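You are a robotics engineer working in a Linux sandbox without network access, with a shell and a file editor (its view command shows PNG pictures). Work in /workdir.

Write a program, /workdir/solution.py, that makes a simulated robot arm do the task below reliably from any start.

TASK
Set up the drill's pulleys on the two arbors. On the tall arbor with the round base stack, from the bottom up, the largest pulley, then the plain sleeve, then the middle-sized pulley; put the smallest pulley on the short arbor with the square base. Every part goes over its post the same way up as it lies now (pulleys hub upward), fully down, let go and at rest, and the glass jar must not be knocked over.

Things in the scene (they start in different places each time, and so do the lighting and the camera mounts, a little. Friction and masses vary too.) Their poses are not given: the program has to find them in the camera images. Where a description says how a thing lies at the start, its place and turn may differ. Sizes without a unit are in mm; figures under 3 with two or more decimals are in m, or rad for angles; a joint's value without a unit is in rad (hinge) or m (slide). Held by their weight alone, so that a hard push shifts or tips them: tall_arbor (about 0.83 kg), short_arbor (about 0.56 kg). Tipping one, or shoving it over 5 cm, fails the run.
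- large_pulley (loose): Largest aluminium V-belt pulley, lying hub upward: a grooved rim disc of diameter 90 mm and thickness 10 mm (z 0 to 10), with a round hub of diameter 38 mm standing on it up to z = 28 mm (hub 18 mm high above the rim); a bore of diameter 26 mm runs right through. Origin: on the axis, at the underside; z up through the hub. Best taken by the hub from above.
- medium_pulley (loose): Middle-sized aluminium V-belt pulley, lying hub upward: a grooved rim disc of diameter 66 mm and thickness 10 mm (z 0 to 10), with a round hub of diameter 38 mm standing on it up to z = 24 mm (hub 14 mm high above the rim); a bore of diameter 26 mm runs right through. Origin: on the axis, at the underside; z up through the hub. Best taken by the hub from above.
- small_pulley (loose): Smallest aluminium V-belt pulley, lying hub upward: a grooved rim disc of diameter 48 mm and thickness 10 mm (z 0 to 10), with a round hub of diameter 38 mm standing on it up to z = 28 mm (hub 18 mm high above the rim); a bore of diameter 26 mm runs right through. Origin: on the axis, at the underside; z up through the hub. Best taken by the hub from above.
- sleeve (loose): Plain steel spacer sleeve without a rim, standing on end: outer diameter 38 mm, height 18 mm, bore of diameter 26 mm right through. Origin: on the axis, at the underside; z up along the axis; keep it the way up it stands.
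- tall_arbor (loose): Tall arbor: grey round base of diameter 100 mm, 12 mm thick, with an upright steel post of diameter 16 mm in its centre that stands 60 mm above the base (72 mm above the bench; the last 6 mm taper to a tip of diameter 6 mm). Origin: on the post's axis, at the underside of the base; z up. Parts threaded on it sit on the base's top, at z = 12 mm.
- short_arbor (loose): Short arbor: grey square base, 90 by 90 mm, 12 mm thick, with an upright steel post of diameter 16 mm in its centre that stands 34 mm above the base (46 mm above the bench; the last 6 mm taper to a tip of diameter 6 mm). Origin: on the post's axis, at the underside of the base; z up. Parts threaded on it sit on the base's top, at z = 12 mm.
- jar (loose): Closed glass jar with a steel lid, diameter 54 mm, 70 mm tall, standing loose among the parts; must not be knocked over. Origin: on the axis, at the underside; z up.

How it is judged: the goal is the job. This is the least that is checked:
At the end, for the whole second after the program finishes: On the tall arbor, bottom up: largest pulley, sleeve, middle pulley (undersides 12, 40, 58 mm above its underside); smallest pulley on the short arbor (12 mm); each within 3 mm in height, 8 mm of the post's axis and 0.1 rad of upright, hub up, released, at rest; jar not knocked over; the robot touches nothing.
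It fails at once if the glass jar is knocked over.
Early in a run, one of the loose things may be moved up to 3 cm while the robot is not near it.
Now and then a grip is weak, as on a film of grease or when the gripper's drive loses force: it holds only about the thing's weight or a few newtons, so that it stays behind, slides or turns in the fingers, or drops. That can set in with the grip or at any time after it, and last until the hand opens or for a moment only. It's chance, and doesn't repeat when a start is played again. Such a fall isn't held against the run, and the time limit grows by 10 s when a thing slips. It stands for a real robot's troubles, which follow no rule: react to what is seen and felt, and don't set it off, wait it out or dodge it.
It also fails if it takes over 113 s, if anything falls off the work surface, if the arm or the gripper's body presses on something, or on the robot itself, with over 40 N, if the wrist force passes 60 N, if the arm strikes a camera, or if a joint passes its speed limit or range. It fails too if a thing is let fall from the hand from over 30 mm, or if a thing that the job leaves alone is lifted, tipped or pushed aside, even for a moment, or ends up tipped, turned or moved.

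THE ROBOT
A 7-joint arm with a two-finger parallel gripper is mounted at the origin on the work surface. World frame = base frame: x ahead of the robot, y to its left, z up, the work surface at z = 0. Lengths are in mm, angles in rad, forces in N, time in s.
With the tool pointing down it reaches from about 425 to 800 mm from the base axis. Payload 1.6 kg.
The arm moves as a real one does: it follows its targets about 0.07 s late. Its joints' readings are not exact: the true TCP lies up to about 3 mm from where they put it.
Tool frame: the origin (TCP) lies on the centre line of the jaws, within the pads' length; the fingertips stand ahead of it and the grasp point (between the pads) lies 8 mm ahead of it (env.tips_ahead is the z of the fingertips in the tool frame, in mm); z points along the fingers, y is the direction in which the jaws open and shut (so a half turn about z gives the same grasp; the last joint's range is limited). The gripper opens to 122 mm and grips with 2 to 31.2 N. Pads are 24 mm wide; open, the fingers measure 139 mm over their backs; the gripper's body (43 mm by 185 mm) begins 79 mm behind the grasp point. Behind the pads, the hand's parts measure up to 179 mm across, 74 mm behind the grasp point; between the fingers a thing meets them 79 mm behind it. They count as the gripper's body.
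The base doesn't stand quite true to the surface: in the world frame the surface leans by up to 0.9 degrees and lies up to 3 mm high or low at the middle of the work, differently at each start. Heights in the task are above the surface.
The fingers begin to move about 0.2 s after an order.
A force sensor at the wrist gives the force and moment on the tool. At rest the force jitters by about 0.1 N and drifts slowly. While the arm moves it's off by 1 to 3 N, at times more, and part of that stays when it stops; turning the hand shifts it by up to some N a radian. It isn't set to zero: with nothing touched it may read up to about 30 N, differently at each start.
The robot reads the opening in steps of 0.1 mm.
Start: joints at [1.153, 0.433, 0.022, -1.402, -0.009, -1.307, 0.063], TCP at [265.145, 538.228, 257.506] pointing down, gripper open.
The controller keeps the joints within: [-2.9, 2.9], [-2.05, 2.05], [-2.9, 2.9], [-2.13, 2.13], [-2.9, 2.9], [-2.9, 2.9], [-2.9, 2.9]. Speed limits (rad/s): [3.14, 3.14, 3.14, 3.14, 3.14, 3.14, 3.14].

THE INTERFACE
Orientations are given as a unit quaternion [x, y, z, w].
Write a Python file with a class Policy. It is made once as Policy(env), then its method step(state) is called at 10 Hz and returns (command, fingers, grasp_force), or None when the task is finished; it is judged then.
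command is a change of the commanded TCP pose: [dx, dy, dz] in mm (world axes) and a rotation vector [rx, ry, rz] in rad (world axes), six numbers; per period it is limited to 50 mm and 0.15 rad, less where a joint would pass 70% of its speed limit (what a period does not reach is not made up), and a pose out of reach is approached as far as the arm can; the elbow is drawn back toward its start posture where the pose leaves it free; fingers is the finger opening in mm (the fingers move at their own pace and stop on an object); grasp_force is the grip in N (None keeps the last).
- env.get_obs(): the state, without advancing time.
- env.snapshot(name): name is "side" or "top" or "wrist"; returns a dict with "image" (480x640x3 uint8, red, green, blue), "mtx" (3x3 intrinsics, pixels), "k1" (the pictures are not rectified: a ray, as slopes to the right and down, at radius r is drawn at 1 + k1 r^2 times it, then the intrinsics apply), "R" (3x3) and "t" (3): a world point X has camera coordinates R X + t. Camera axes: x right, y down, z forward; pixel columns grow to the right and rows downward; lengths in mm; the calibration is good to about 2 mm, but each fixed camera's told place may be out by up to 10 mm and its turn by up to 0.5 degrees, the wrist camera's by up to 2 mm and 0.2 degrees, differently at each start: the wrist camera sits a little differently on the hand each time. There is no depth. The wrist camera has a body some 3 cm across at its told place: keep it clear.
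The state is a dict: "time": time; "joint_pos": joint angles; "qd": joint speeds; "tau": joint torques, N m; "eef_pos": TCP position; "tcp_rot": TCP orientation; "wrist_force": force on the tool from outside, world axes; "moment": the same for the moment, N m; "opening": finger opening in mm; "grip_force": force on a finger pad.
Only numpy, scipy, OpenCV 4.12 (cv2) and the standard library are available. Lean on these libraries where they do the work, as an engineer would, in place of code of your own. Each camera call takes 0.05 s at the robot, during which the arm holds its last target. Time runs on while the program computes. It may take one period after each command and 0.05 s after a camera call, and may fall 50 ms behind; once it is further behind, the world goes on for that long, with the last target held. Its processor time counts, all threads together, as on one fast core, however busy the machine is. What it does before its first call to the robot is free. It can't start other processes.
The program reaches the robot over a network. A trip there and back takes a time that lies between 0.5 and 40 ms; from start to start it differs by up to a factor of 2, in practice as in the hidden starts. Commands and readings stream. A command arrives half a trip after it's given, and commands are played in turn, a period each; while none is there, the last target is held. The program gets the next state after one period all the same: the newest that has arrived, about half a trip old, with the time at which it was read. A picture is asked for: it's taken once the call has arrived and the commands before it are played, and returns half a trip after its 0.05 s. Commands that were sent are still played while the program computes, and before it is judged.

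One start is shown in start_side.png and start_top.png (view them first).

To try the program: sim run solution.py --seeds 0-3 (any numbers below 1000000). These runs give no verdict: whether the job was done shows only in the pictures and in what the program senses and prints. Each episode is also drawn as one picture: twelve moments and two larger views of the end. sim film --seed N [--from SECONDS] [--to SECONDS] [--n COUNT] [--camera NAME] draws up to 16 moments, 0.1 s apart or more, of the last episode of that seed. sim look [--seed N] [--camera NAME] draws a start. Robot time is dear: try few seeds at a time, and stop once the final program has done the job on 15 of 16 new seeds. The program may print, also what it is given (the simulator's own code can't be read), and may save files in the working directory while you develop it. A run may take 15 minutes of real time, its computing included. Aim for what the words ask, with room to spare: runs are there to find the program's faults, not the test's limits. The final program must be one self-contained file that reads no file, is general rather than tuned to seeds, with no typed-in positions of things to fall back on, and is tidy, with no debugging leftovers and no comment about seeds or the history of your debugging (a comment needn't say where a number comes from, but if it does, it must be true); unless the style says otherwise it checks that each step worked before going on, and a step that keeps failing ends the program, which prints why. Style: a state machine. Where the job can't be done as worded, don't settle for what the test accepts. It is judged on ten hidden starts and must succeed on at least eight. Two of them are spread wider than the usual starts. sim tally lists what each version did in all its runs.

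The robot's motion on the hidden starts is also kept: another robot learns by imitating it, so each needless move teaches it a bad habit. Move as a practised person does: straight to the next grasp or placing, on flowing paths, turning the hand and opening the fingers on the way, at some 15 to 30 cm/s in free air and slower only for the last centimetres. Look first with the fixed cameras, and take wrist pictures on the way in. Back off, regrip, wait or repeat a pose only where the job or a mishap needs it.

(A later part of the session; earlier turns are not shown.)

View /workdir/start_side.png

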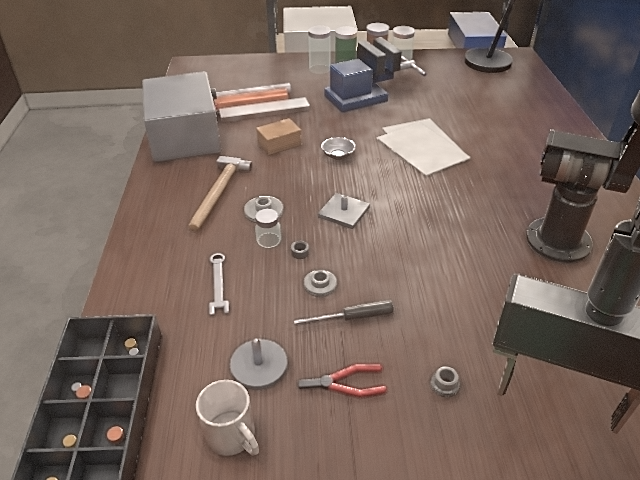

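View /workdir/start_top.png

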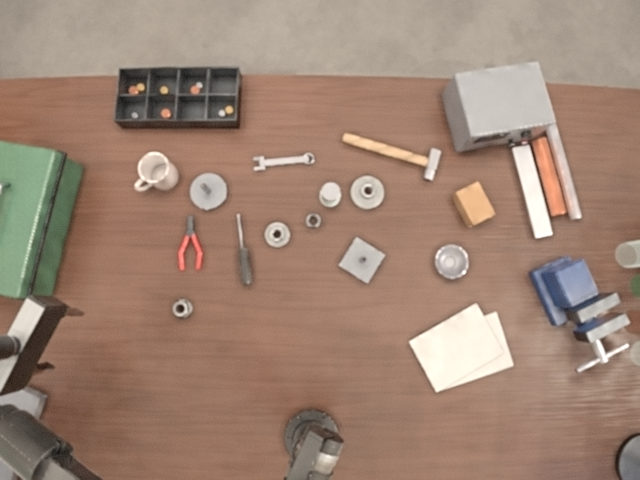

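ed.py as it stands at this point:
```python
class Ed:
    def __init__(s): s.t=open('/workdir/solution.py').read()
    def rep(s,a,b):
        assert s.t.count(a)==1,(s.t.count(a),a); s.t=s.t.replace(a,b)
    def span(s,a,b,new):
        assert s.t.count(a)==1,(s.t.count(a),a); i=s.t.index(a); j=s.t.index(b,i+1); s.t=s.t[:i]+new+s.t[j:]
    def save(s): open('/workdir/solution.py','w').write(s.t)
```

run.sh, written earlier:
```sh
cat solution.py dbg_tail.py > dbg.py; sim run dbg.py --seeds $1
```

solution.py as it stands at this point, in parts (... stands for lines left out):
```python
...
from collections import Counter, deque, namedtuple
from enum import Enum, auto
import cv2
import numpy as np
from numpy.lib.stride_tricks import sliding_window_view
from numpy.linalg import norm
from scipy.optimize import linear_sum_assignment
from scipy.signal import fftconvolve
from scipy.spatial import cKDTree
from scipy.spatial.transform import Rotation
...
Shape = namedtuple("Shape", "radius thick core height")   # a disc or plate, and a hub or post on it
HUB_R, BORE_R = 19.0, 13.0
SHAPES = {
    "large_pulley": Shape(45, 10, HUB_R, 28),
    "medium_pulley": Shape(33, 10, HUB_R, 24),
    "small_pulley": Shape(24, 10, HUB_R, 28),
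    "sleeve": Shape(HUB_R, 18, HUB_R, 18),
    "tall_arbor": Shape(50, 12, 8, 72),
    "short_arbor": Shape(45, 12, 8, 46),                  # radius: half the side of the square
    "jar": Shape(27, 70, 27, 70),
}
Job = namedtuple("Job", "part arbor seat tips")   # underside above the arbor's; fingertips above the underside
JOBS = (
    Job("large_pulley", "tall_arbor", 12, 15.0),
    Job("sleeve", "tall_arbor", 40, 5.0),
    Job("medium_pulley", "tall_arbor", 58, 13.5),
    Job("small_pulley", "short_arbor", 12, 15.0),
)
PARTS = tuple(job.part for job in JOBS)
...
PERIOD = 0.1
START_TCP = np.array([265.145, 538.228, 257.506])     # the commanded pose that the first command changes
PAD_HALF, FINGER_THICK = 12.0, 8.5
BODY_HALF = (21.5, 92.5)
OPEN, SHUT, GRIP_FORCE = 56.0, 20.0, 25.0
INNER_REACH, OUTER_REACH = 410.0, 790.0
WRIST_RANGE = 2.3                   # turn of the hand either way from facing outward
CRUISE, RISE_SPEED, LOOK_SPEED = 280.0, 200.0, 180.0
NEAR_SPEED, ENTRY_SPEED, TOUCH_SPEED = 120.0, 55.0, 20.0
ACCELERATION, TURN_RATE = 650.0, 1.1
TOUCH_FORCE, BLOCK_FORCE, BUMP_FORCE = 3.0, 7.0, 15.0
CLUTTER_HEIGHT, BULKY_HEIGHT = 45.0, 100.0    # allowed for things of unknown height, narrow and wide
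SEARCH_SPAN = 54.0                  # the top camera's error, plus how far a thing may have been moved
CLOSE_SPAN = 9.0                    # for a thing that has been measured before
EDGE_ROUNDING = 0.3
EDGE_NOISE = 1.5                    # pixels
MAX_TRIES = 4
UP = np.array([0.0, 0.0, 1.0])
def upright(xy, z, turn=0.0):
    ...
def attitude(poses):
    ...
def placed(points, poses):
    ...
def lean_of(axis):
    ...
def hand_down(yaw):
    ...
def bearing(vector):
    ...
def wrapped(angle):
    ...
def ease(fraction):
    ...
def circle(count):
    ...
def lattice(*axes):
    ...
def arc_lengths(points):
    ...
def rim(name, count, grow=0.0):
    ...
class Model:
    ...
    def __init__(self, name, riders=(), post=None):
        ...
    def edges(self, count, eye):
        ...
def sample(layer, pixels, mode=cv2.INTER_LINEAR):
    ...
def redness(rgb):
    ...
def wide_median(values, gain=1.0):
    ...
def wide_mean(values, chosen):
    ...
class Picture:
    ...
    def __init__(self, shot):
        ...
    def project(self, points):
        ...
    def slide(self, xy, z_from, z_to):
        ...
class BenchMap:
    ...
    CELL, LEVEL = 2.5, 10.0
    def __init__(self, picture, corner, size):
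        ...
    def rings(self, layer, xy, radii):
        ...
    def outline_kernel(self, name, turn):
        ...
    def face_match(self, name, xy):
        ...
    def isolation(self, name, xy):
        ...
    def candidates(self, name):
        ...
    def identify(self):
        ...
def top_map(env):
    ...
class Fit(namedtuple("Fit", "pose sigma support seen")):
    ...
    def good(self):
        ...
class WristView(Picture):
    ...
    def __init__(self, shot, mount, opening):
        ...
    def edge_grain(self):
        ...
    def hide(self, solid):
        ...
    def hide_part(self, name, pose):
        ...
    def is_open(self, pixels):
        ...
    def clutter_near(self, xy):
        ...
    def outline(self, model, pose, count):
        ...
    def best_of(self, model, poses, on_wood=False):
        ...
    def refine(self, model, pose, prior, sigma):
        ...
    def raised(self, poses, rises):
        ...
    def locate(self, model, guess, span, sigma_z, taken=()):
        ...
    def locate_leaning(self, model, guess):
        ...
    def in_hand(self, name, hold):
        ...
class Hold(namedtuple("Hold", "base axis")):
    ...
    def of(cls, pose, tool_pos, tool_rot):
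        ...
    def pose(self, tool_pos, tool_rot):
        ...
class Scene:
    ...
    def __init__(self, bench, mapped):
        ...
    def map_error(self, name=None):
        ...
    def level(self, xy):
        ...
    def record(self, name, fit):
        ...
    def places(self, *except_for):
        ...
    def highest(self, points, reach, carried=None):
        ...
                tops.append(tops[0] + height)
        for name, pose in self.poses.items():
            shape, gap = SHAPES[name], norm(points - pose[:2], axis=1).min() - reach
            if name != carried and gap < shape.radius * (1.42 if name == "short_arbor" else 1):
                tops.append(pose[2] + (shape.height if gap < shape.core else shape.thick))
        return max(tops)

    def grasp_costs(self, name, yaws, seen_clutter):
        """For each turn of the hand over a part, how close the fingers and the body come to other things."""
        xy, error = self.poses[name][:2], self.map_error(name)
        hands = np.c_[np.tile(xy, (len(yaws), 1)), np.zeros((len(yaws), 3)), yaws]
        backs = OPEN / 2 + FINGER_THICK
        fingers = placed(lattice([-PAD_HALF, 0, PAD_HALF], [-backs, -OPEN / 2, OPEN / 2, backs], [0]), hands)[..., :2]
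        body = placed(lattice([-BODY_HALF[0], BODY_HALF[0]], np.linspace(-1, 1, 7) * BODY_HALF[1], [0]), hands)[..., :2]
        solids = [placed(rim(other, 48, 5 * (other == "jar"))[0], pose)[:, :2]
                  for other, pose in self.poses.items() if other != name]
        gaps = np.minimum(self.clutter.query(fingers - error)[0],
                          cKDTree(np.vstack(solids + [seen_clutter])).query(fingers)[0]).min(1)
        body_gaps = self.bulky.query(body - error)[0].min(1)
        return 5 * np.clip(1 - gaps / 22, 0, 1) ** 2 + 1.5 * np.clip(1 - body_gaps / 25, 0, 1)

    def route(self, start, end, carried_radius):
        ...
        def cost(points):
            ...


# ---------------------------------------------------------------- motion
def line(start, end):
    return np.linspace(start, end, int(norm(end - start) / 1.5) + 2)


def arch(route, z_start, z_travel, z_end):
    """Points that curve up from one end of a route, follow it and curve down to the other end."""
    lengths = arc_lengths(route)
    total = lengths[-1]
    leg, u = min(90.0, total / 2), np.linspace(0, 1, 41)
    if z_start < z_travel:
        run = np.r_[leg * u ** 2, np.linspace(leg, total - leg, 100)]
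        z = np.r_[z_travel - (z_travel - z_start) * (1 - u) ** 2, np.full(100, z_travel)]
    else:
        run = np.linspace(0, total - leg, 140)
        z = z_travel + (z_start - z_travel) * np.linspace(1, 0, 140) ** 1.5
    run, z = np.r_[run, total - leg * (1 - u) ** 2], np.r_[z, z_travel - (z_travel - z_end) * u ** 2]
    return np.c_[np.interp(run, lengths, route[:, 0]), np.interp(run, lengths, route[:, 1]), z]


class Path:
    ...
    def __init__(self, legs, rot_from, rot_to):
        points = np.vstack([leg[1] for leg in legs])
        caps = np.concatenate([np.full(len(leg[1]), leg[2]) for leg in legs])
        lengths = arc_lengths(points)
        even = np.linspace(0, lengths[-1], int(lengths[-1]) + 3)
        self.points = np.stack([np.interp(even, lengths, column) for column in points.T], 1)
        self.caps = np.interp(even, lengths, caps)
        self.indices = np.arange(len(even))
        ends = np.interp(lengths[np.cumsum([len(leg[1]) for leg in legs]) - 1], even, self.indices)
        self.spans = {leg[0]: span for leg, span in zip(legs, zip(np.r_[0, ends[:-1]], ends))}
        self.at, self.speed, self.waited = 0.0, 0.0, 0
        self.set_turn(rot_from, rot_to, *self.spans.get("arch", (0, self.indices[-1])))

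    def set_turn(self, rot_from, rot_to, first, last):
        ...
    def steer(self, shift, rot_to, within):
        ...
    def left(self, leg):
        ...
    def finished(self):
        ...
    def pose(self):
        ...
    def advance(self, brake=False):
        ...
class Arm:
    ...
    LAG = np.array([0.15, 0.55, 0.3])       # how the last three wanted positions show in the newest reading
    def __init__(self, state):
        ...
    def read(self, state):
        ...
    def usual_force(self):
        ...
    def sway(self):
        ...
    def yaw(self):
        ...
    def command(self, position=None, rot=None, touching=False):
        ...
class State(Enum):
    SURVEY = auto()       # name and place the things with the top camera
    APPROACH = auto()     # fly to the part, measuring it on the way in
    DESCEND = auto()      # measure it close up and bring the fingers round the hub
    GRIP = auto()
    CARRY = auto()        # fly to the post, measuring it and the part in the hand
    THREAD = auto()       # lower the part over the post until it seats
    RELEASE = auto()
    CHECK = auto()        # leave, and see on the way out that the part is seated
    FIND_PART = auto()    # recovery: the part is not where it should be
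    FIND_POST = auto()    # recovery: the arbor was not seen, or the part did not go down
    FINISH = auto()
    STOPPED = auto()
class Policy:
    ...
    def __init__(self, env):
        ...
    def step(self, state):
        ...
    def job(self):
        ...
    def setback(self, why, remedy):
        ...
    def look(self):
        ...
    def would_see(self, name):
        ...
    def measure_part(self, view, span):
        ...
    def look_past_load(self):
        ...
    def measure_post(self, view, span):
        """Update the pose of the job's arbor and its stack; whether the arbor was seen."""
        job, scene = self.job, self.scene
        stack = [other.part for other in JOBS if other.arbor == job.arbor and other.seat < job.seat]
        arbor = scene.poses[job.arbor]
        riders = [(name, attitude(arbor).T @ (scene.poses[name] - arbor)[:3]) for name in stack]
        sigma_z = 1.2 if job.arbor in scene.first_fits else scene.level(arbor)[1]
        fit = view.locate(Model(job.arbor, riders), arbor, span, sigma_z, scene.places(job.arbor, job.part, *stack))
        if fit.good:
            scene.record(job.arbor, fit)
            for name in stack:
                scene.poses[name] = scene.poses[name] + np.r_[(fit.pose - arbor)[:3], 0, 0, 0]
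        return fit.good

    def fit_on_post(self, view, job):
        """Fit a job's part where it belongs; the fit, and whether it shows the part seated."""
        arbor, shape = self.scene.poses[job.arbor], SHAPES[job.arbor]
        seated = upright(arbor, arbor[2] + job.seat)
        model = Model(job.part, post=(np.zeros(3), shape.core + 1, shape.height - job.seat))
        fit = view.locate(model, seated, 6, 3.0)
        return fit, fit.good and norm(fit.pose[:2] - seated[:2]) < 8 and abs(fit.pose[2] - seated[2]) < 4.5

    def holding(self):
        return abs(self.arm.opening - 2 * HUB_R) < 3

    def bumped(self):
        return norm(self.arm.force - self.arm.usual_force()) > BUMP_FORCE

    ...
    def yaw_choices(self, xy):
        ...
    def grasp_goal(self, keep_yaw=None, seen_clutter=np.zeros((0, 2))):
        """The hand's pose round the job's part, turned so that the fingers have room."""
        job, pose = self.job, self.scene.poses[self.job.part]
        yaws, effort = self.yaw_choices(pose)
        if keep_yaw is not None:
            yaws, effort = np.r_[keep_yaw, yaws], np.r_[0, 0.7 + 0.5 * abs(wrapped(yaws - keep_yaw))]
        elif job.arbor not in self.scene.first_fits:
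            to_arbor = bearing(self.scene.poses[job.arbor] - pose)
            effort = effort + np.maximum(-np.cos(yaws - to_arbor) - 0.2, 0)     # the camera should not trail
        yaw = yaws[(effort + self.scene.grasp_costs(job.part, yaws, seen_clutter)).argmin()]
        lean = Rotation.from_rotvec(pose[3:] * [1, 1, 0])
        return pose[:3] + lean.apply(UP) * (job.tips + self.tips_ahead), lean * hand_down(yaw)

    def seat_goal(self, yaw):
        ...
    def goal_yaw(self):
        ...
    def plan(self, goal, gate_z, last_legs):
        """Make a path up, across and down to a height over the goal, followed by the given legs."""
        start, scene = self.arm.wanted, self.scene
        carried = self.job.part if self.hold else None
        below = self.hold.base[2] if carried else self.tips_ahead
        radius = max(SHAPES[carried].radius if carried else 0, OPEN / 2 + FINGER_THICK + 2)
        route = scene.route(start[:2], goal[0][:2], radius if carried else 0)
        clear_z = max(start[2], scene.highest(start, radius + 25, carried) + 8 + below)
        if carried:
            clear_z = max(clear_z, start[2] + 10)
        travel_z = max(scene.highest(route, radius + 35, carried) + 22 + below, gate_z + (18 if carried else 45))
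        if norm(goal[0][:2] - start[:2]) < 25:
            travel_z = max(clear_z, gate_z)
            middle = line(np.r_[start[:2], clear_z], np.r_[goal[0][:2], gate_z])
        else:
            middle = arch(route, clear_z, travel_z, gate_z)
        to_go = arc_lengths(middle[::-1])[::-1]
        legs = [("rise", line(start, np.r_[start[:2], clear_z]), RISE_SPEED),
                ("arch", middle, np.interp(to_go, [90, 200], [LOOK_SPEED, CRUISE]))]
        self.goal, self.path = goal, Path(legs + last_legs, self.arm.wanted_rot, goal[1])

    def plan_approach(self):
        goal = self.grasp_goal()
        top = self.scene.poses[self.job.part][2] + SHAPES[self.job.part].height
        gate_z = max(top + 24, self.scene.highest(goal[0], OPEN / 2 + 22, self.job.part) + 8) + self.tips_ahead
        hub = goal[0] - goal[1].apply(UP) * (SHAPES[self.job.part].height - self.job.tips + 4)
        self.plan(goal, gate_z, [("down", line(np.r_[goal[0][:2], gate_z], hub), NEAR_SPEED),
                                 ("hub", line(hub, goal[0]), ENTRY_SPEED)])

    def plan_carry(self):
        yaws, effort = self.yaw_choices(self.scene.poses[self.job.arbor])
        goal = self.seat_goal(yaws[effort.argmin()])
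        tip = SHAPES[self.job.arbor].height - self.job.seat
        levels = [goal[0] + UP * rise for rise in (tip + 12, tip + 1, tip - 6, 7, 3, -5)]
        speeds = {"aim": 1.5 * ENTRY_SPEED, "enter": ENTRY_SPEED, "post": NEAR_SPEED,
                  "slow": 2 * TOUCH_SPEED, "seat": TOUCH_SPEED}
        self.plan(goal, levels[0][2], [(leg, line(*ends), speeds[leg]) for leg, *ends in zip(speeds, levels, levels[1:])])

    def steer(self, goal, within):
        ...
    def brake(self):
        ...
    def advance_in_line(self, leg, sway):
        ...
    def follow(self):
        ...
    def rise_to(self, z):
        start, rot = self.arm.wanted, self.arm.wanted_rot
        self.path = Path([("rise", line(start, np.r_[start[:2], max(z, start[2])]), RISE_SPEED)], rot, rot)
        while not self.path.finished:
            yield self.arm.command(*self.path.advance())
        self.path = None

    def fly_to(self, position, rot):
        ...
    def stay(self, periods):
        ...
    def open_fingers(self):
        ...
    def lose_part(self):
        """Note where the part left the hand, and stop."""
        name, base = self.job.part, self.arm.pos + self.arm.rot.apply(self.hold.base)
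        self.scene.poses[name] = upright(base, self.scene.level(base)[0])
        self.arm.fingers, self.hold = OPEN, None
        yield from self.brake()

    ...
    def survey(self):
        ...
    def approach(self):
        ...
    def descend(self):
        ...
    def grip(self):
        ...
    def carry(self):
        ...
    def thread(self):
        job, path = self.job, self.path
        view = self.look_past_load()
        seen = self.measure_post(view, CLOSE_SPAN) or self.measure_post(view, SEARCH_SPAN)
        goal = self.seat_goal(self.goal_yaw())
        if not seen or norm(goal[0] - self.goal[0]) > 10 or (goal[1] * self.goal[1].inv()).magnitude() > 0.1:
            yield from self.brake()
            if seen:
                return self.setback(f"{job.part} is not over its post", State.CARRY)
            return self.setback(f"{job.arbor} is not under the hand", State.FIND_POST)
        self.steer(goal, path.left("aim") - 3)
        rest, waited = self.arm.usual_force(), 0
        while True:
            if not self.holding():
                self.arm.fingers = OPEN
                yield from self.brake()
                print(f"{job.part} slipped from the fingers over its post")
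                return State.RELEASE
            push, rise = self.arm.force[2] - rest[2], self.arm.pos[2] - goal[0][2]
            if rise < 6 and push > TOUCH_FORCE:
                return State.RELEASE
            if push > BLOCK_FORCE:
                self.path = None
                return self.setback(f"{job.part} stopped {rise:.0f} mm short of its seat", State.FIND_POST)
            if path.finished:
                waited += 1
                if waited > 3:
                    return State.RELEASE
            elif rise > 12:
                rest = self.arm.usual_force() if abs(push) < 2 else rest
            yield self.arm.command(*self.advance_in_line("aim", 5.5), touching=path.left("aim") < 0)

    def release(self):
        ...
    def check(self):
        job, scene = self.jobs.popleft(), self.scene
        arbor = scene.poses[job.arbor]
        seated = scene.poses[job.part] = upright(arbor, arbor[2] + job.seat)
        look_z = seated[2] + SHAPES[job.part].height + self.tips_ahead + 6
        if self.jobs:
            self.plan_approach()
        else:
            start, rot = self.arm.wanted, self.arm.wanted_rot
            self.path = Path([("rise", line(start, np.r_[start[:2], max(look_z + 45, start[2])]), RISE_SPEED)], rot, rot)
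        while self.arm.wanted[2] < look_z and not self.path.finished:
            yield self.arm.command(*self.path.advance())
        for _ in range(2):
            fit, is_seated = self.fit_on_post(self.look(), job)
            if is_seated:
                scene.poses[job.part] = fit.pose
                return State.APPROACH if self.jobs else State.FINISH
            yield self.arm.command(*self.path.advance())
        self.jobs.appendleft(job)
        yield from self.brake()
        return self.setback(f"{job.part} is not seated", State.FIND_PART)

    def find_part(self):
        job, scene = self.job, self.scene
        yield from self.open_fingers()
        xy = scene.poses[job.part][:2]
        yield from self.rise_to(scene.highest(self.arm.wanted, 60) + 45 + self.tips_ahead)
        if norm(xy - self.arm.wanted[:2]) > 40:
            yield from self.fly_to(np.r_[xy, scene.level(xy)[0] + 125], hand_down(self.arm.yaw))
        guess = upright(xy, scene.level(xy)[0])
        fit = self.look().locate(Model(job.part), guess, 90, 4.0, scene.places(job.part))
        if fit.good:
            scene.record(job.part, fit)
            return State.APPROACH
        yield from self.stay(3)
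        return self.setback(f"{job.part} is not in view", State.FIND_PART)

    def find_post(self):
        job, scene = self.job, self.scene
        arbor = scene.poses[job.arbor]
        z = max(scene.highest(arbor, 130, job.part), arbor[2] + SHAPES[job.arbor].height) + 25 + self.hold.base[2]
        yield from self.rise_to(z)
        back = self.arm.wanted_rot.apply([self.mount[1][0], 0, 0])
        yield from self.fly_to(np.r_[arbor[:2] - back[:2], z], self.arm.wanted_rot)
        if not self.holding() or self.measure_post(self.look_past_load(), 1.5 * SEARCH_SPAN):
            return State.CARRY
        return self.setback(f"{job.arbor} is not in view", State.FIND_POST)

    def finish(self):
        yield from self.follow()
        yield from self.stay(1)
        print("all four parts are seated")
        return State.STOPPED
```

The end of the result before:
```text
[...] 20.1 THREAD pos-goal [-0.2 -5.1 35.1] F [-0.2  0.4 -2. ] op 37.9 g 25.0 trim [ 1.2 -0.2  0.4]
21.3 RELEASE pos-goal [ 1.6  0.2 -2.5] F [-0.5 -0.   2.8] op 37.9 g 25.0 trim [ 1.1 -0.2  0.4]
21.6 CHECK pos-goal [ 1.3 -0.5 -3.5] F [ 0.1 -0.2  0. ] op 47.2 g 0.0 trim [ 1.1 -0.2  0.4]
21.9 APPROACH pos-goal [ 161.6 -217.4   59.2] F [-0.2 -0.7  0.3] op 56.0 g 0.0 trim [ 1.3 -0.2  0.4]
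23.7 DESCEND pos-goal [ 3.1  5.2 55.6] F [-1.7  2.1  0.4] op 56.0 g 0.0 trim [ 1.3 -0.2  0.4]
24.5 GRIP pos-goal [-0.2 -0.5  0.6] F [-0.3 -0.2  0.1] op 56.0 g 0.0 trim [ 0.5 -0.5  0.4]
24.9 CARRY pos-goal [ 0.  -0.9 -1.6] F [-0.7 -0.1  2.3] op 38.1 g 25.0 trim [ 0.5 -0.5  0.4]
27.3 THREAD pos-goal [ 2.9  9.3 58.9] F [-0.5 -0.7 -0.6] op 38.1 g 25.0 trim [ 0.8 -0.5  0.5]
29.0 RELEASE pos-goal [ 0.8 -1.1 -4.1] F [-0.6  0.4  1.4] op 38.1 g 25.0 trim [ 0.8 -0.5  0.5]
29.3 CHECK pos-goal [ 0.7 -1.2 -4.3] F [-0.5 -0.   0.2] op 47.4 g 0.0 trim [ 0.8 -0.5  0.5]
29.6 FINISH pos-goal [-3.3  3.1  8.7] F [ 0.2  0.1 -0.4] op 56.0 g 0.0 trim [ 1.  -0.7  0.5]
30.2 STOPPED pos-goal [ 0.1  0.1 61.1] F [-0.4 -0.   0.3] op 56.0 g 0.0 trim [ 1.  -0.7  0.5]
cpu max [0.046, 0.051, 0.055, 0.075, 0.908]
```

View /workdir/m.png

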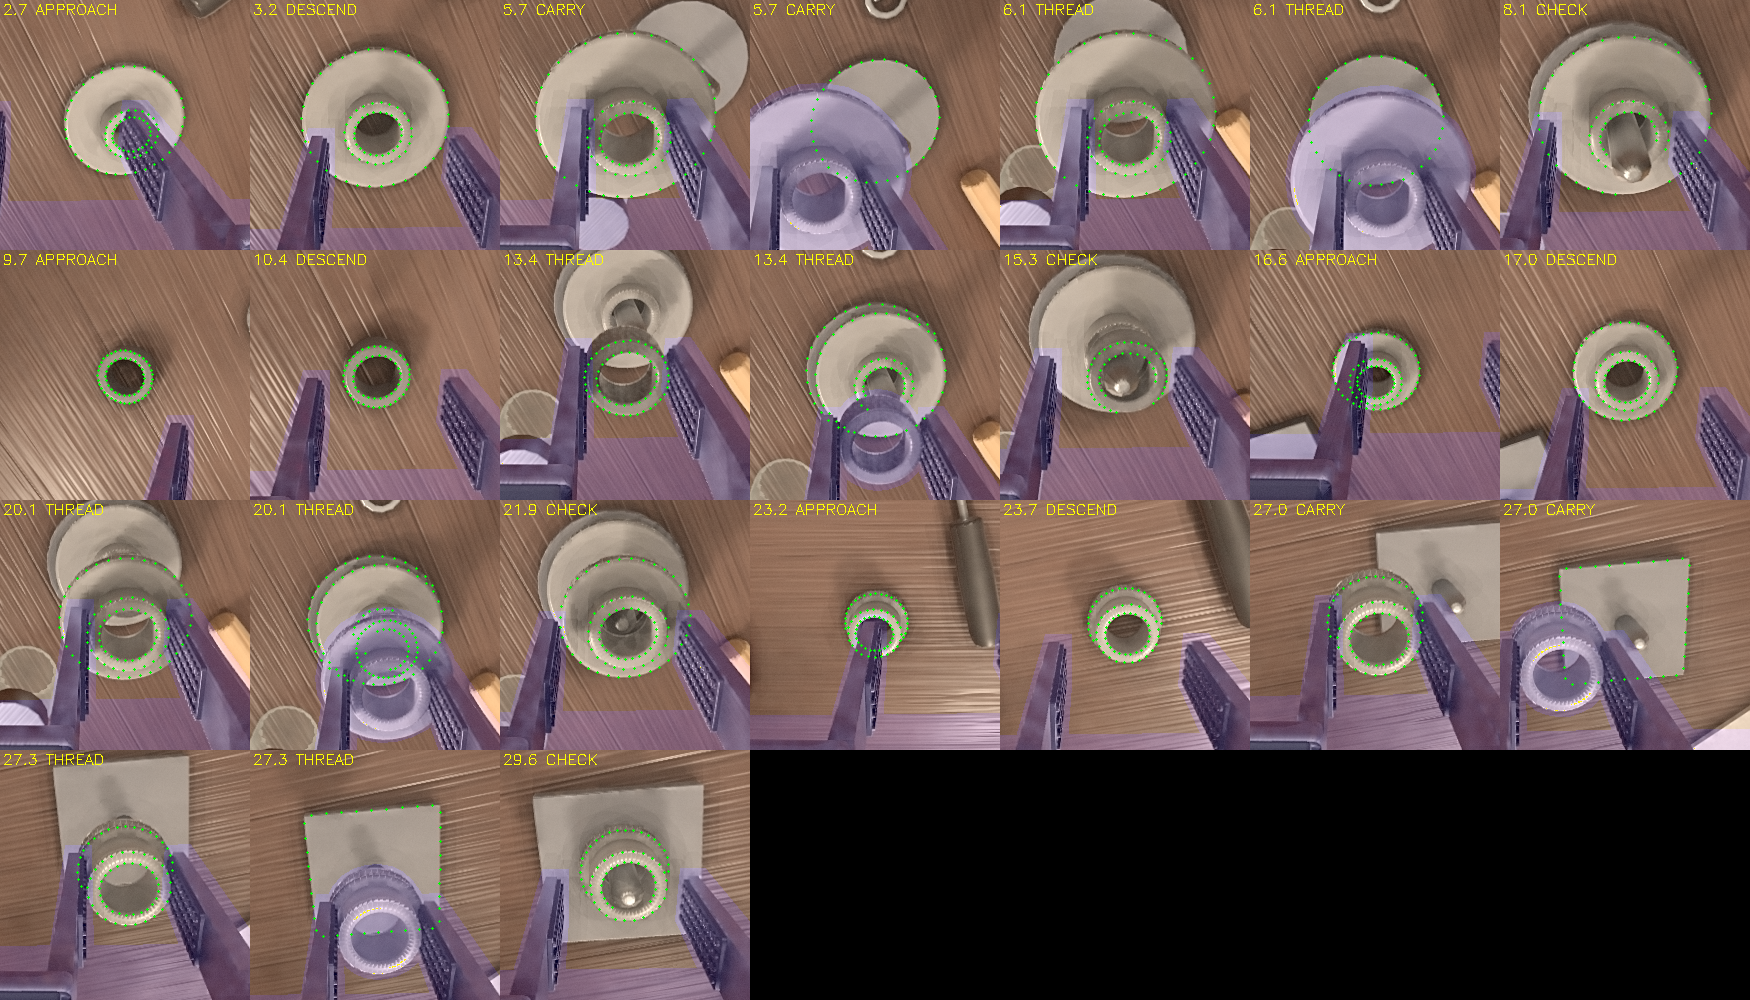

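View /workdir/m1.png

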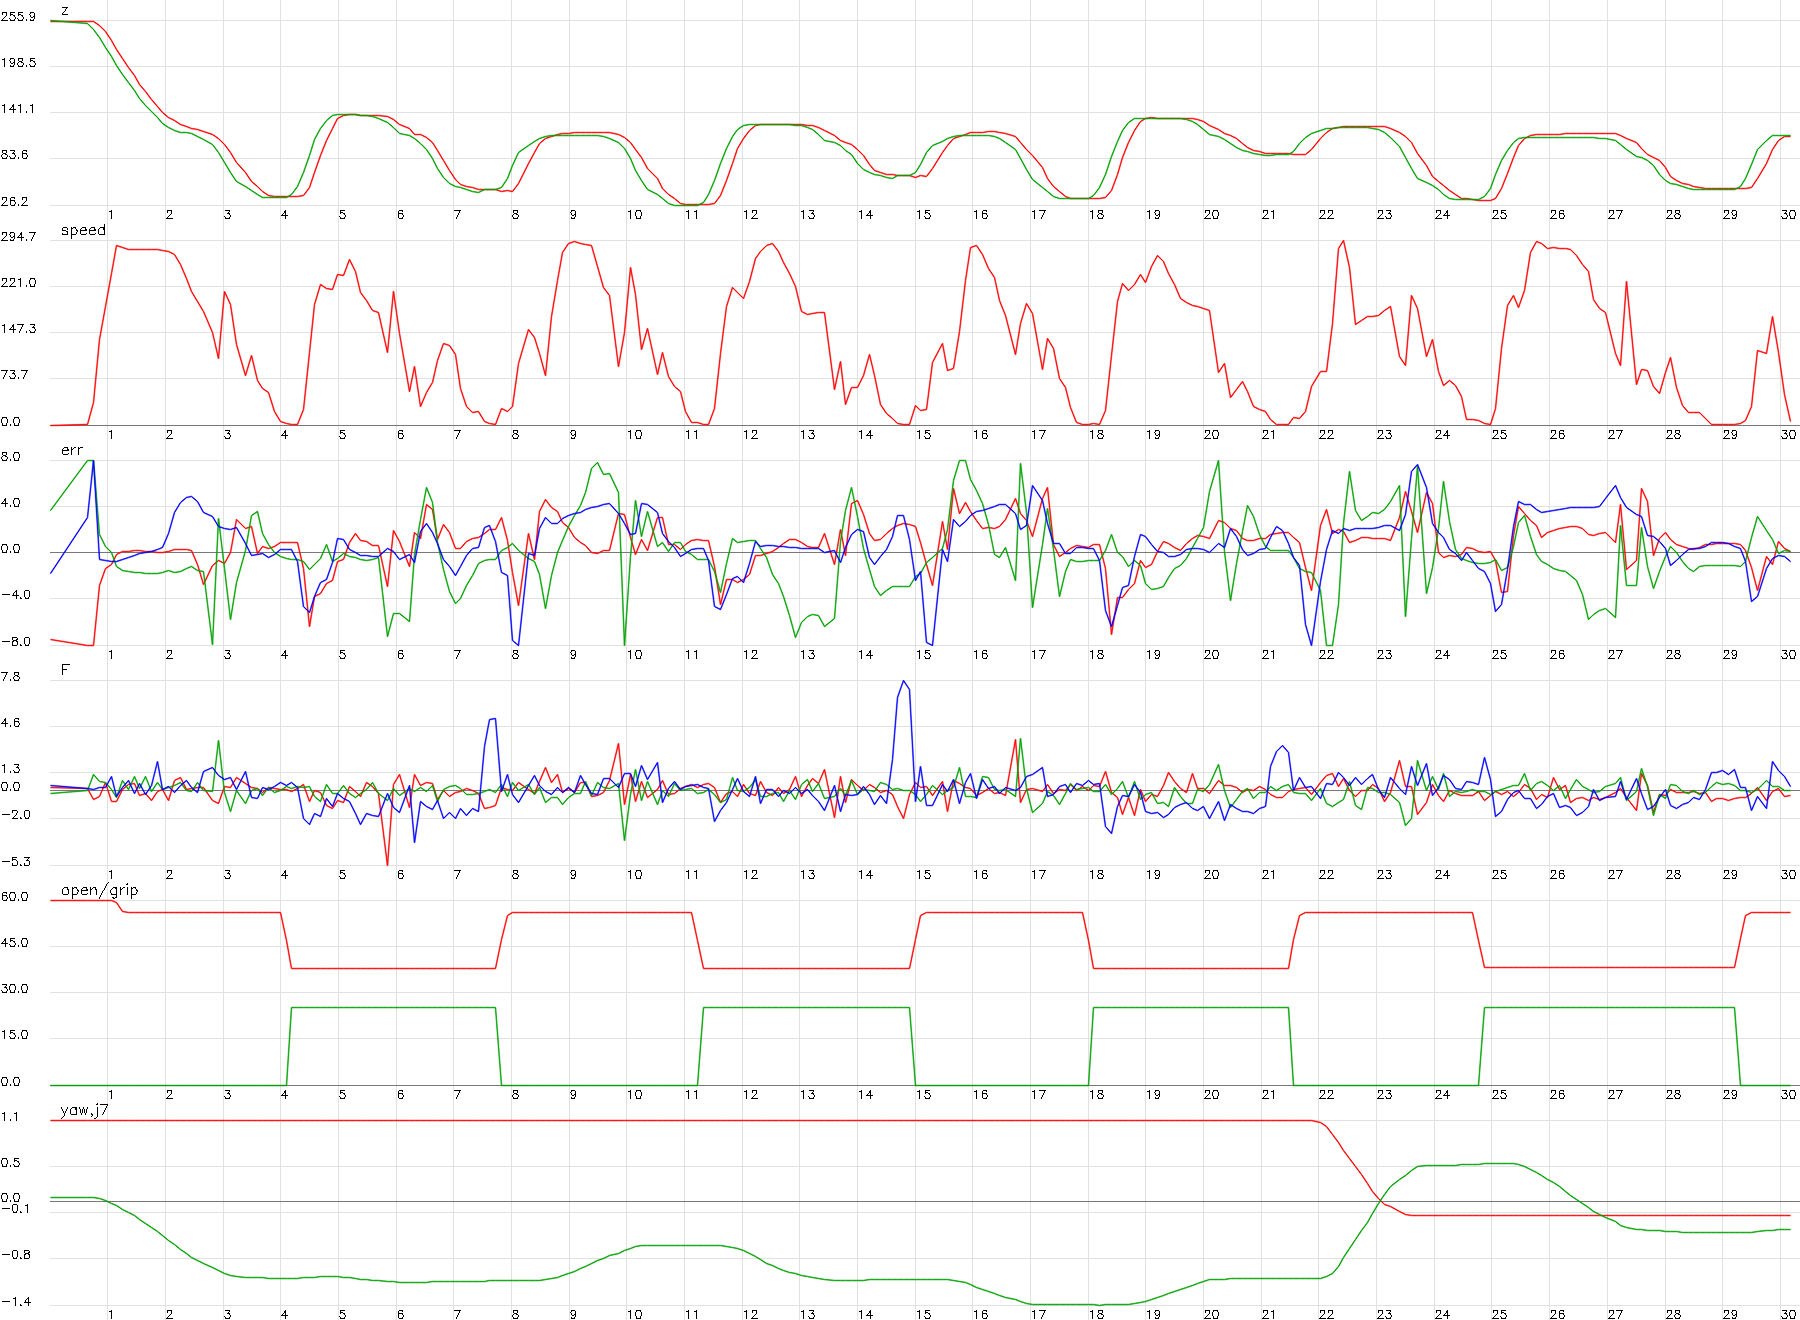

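```bash
cd /workdir; python3 - <<'E'
from ed import Ed
e=Ed()
e.span('    def fit_on_post(self','    def holding','''    def stack(self, arbor):
        """The parts already seated on an arbor."""
        return [job.part for job in JOBS if job.arbor == arbor and job not in self.jobs]

    def fit_on_post(self, view, part, arbor):
        """Fit a part on top of an arbor's stack; the fit, and whether it shows the part seated there."""
        foot, shape = self.scene.poses[arbor], SHAPES[arbor]
        seat = shape.thick + sum(SHAPES[other].height for other in self.stack(arbor) if other != part)
        seated = upright(foot, foot[2] + seat)
        model = Model(part, post=(np.zeros(3), shape.core + 1, max(shape.height - seat, 0)))
        fit = view.locate(model, seated, 6 if arbor in self.scene.first_fits else 15, 3.0)
        return fit, fit.good and norm(fit.pose[:2] - seated[:2]) < 8 and abs(fit.pose[2] - seated[2]) < 5

    def fit_fallen(self, view, xy):
        """The best fit of the job's part round a place where it fell: flat on the bench, or leaning on something."""
        name, model = self.job.part, Model(self.job.part)
        flat = view.locate(model, upright(xy, self.scene.level(xy)[0]), 100, 4.0, self.scene.places(name))
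        if flat.support > 0.8:
            return flat
        leaning = view.locate_leaning(model, upright(flat.pose, self.scene.level(xy)[0]))
        return leaning if leaning.support > flat.support + 0.08 else flat

    def spot_from_above(self):
        """Look for the job's part with the top camera; whether it was there."""
        name, scene = self.job.part, self.scene
        for score, xy, _ in top_map(self.env).candidates(name):
            xy = xy + scene.map_error()
            if score > 0.35 and norm(scene.places(name) - xy, axis=1).min() > 30:
                scene.poses[name] = upright(xy, scene.level(xy)[0])
                return True
        return False

''')
e.rep('''        stack = [other.part for other in JOBS if other.arbor == job.arbor and other.seat < job.seat]
        arbor = scene.poses[job.arbor]
''','''        stack, arbor = self.stack(job.arbor), scene.poses[job.arbor]
''')
e.rep('self.fit_on_post(self.look(), job)','self.fit_on_post(self.look(), job.part, job.arbor)')
e.span('    def find_part(self)','    def find_post','''    def find_part(self):
        job, scene = self.job, self.scene
        yield from self.open_fingers()
        misses = self.setbacks[job.part, State.FIND_PART]
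        if misses and not self.spot_from_above() and misses > 1:
            yield from self.fly_to(*self.home)
            self.spot_from_above()
        xy = scene.poses[job.part][:2]
        look_z = max(scene.highest(xy, 60) + 15, scene.level(xy)[0] + 65 + 50 * misses) + self.tips_ahead
        if norm(xy - self.arm.wanted[:2]) > 30:
            yaws, effort = self.yaw_choices(xy)
            yield from self.fly_to(np.r_[xy, max(look_z, scene.level(xy)[0] + 120)], hand_down(yaws[effort.argmin()]))
        else:
            yield from self.rise_to(look_z)
        view = self.look()
        fit = self.fit_fallen(view, xy)
        for arbor in ("tall_arbor", "short_arbor"):
            if norm(scene.poses[arbor][:2] - xy) < 100:
                on_post, is_seated = self.fit_on_post(view, job.part, arbor)
                if is_seated and on_post.support > fit.support:
                    fit = on_post
                    if arbor == job.arbor:
                        return State.CHECK
        if not fit.good:
            yield from self.stay(2)
            return self.setback(f"{job.part} is not in view hub upward", State.FIND_PART)
        scene.record(job.part, fit)
        return State.APPROACH

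''')
e.rep('''        self.scene.poses[name] = upright(base, self.scene.level(base)[0])''','''        self.scene.poses[name] = upright(base, self.scene.level(base)[0])''')
e.span('        solids = [placed(rim(other, 48','        gaps = np.minimum','''        solids = []
        for other, pose in self.poses.items():
            shape = SHAPES[other]
            if other != name and pose[2] + shape.thick > tips_z - 5:
                solids.append(placed(rim(other, 48, 5 * (other == "jar"))[0], pose)[:, :2])
            elif other != name and pose[2] + shape.height > tips_z - 5:
                solids.append(pose[:2] + circle(24) * shape.core)
''')
e.rep('def grasp_costs(self, name, yaws, seen_clutter)','def grasp_costs(self, name, tips_z, yaws, seen_clutter)')
e.rep('grasp_costs(job.part, yaws,','grasp_costs(job.part, pose[2] + job.tips, yaws,')
e.rep('''def arch(route''','''def rise(start, z):
    """The leg that lifts straight up, gently at first: the joints stick a little as they start."""
    points = line(start, np.r_[start[:2], max(z, start[2])])
    return "rise", points, np.interp(points[:, 2] - start[2], [4, 25], [ENTRY_SPEED, RISE_SPEED])


def arch(route''')
e.rep('''[("rise", line(start, np.r_[start[:2], clear_z]), RISE_SPEED),
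                ("arch"''','''[rise(start, clear_z), ("arch"''')
e.rep('''        start, rot = self.arm.wanted, self.arm.wanted_rot
        self.path = Path([("rise", line(start, np.r_[start[:2], max(z, start[2])]), RISE_SPEED)], rot, rot)''','''        self.plan_rise(z)''')
e.rep('''            start, rot = self.arm.wanted, self.arm.wanted_rot
            self.path = Path([("rise", line(start, np.r_[start[:2], max(look_z + 45, start[2])]), RISE_SPEED)], rot, rot)''','''            self.plan_rise(look_z + 45)''')
e.rep('''    def plan_approach(self):''','''    def plan_rise(self, z):
        self.path = Path([rise(self.arm.wanted, z)], self.arm.wanted_rot, self.arm.wanted_rot)

    def plan_approach(self):''')
e.rep('goal[0] + UP * rise for rise in','goal[0] + UP * above for above in')
e.rep('push, rise = self','push, above = self');e.rep('if rise < 6 and','if above < 6 and');e.rep('{rise:.0f}','{above:.0f}');e.rep('elif rise > 12','elif above > 12')
e.rep('lengths = arc_lengths(points)\n        even','lengths = arc_lengths(points) + 1e-6 * np.arange(len(points))\n        even')
e.save()
E
bash run.sh 4-9
```

```text
seed 4: ran (30.93 s, 0.19 s of it while the program computed)
  peaks (forces smoothed over 0.04 s; joint_speed as a share of its limit): {'wrist_N': 5.4, 'joint_speed': 0.34}
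  printed:
    t=12.9 sleeve is not over its post; going to CARRY
    all four parts are seated
    log 8c7dc7
seed 5: ran (27.96 s, 0.16 s of it while the program computed)
  peaks (forces smoothed over 0.04 s; joint_speed as a share of its limit): {'wrist_N': 9.94, 'joint_speed': 0.41}
  printed:
    all four parts are seated
    log 94acc4
seed 6: ran (32.21 s, 0.19 s of it while the program computed)
  peaks (forces smoothed over 0.04 s; joint_speed as a share of its limit): {'wrist_N': 12.87, 'joint_speed': 0.36}
  printed:
    all four parts are seated
    log 5730d7
seed 7: ran (29.58 s, 0.17 s of it while the program computed)
  peaks (forces smoothed over 0.04 s; joint_speed as a share of its limit): {'wrist_N': 5.58, 'joint_speed': 0.27}
  printed:
    all four parts are seated
    log 5d7ac8
seed 8: ran (30.89 s, 0.09 s of it while the program computed)
  peaks (forces smoothed over 0.04 s; joint_speed as a share of its limit): {'wrist_N': 12.29, 'joint_speed': 0.32}
  printed:
    all four parts are seated
    log c09769
seed 9: ran (31.13 s, 0.05 s of it while the program computed)
  peaks (forces smoothed over 0.04 s; joint_speed as a share of its limit): {'wrist_N': 6.23, 'joint_speed': 0.26}
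  printed:
    all four parts are seated
    log 13f60c
seed 4 drawn, picture: /workdir/pics/film_17_4.png
seed 5 drawn, picture: /workdir/pics/film_17_5.png
seed 6 drawn, picture: /workdir/pics/film_17_6.png
seed 7 drawn, picture: /workdir/pics/film_17_7.png
seed 8 drawn, picture: /workdir/pics/film_17_8.png
seed 9 drawn, picture: /workdir/pics/film_17_9.png
6 run
```

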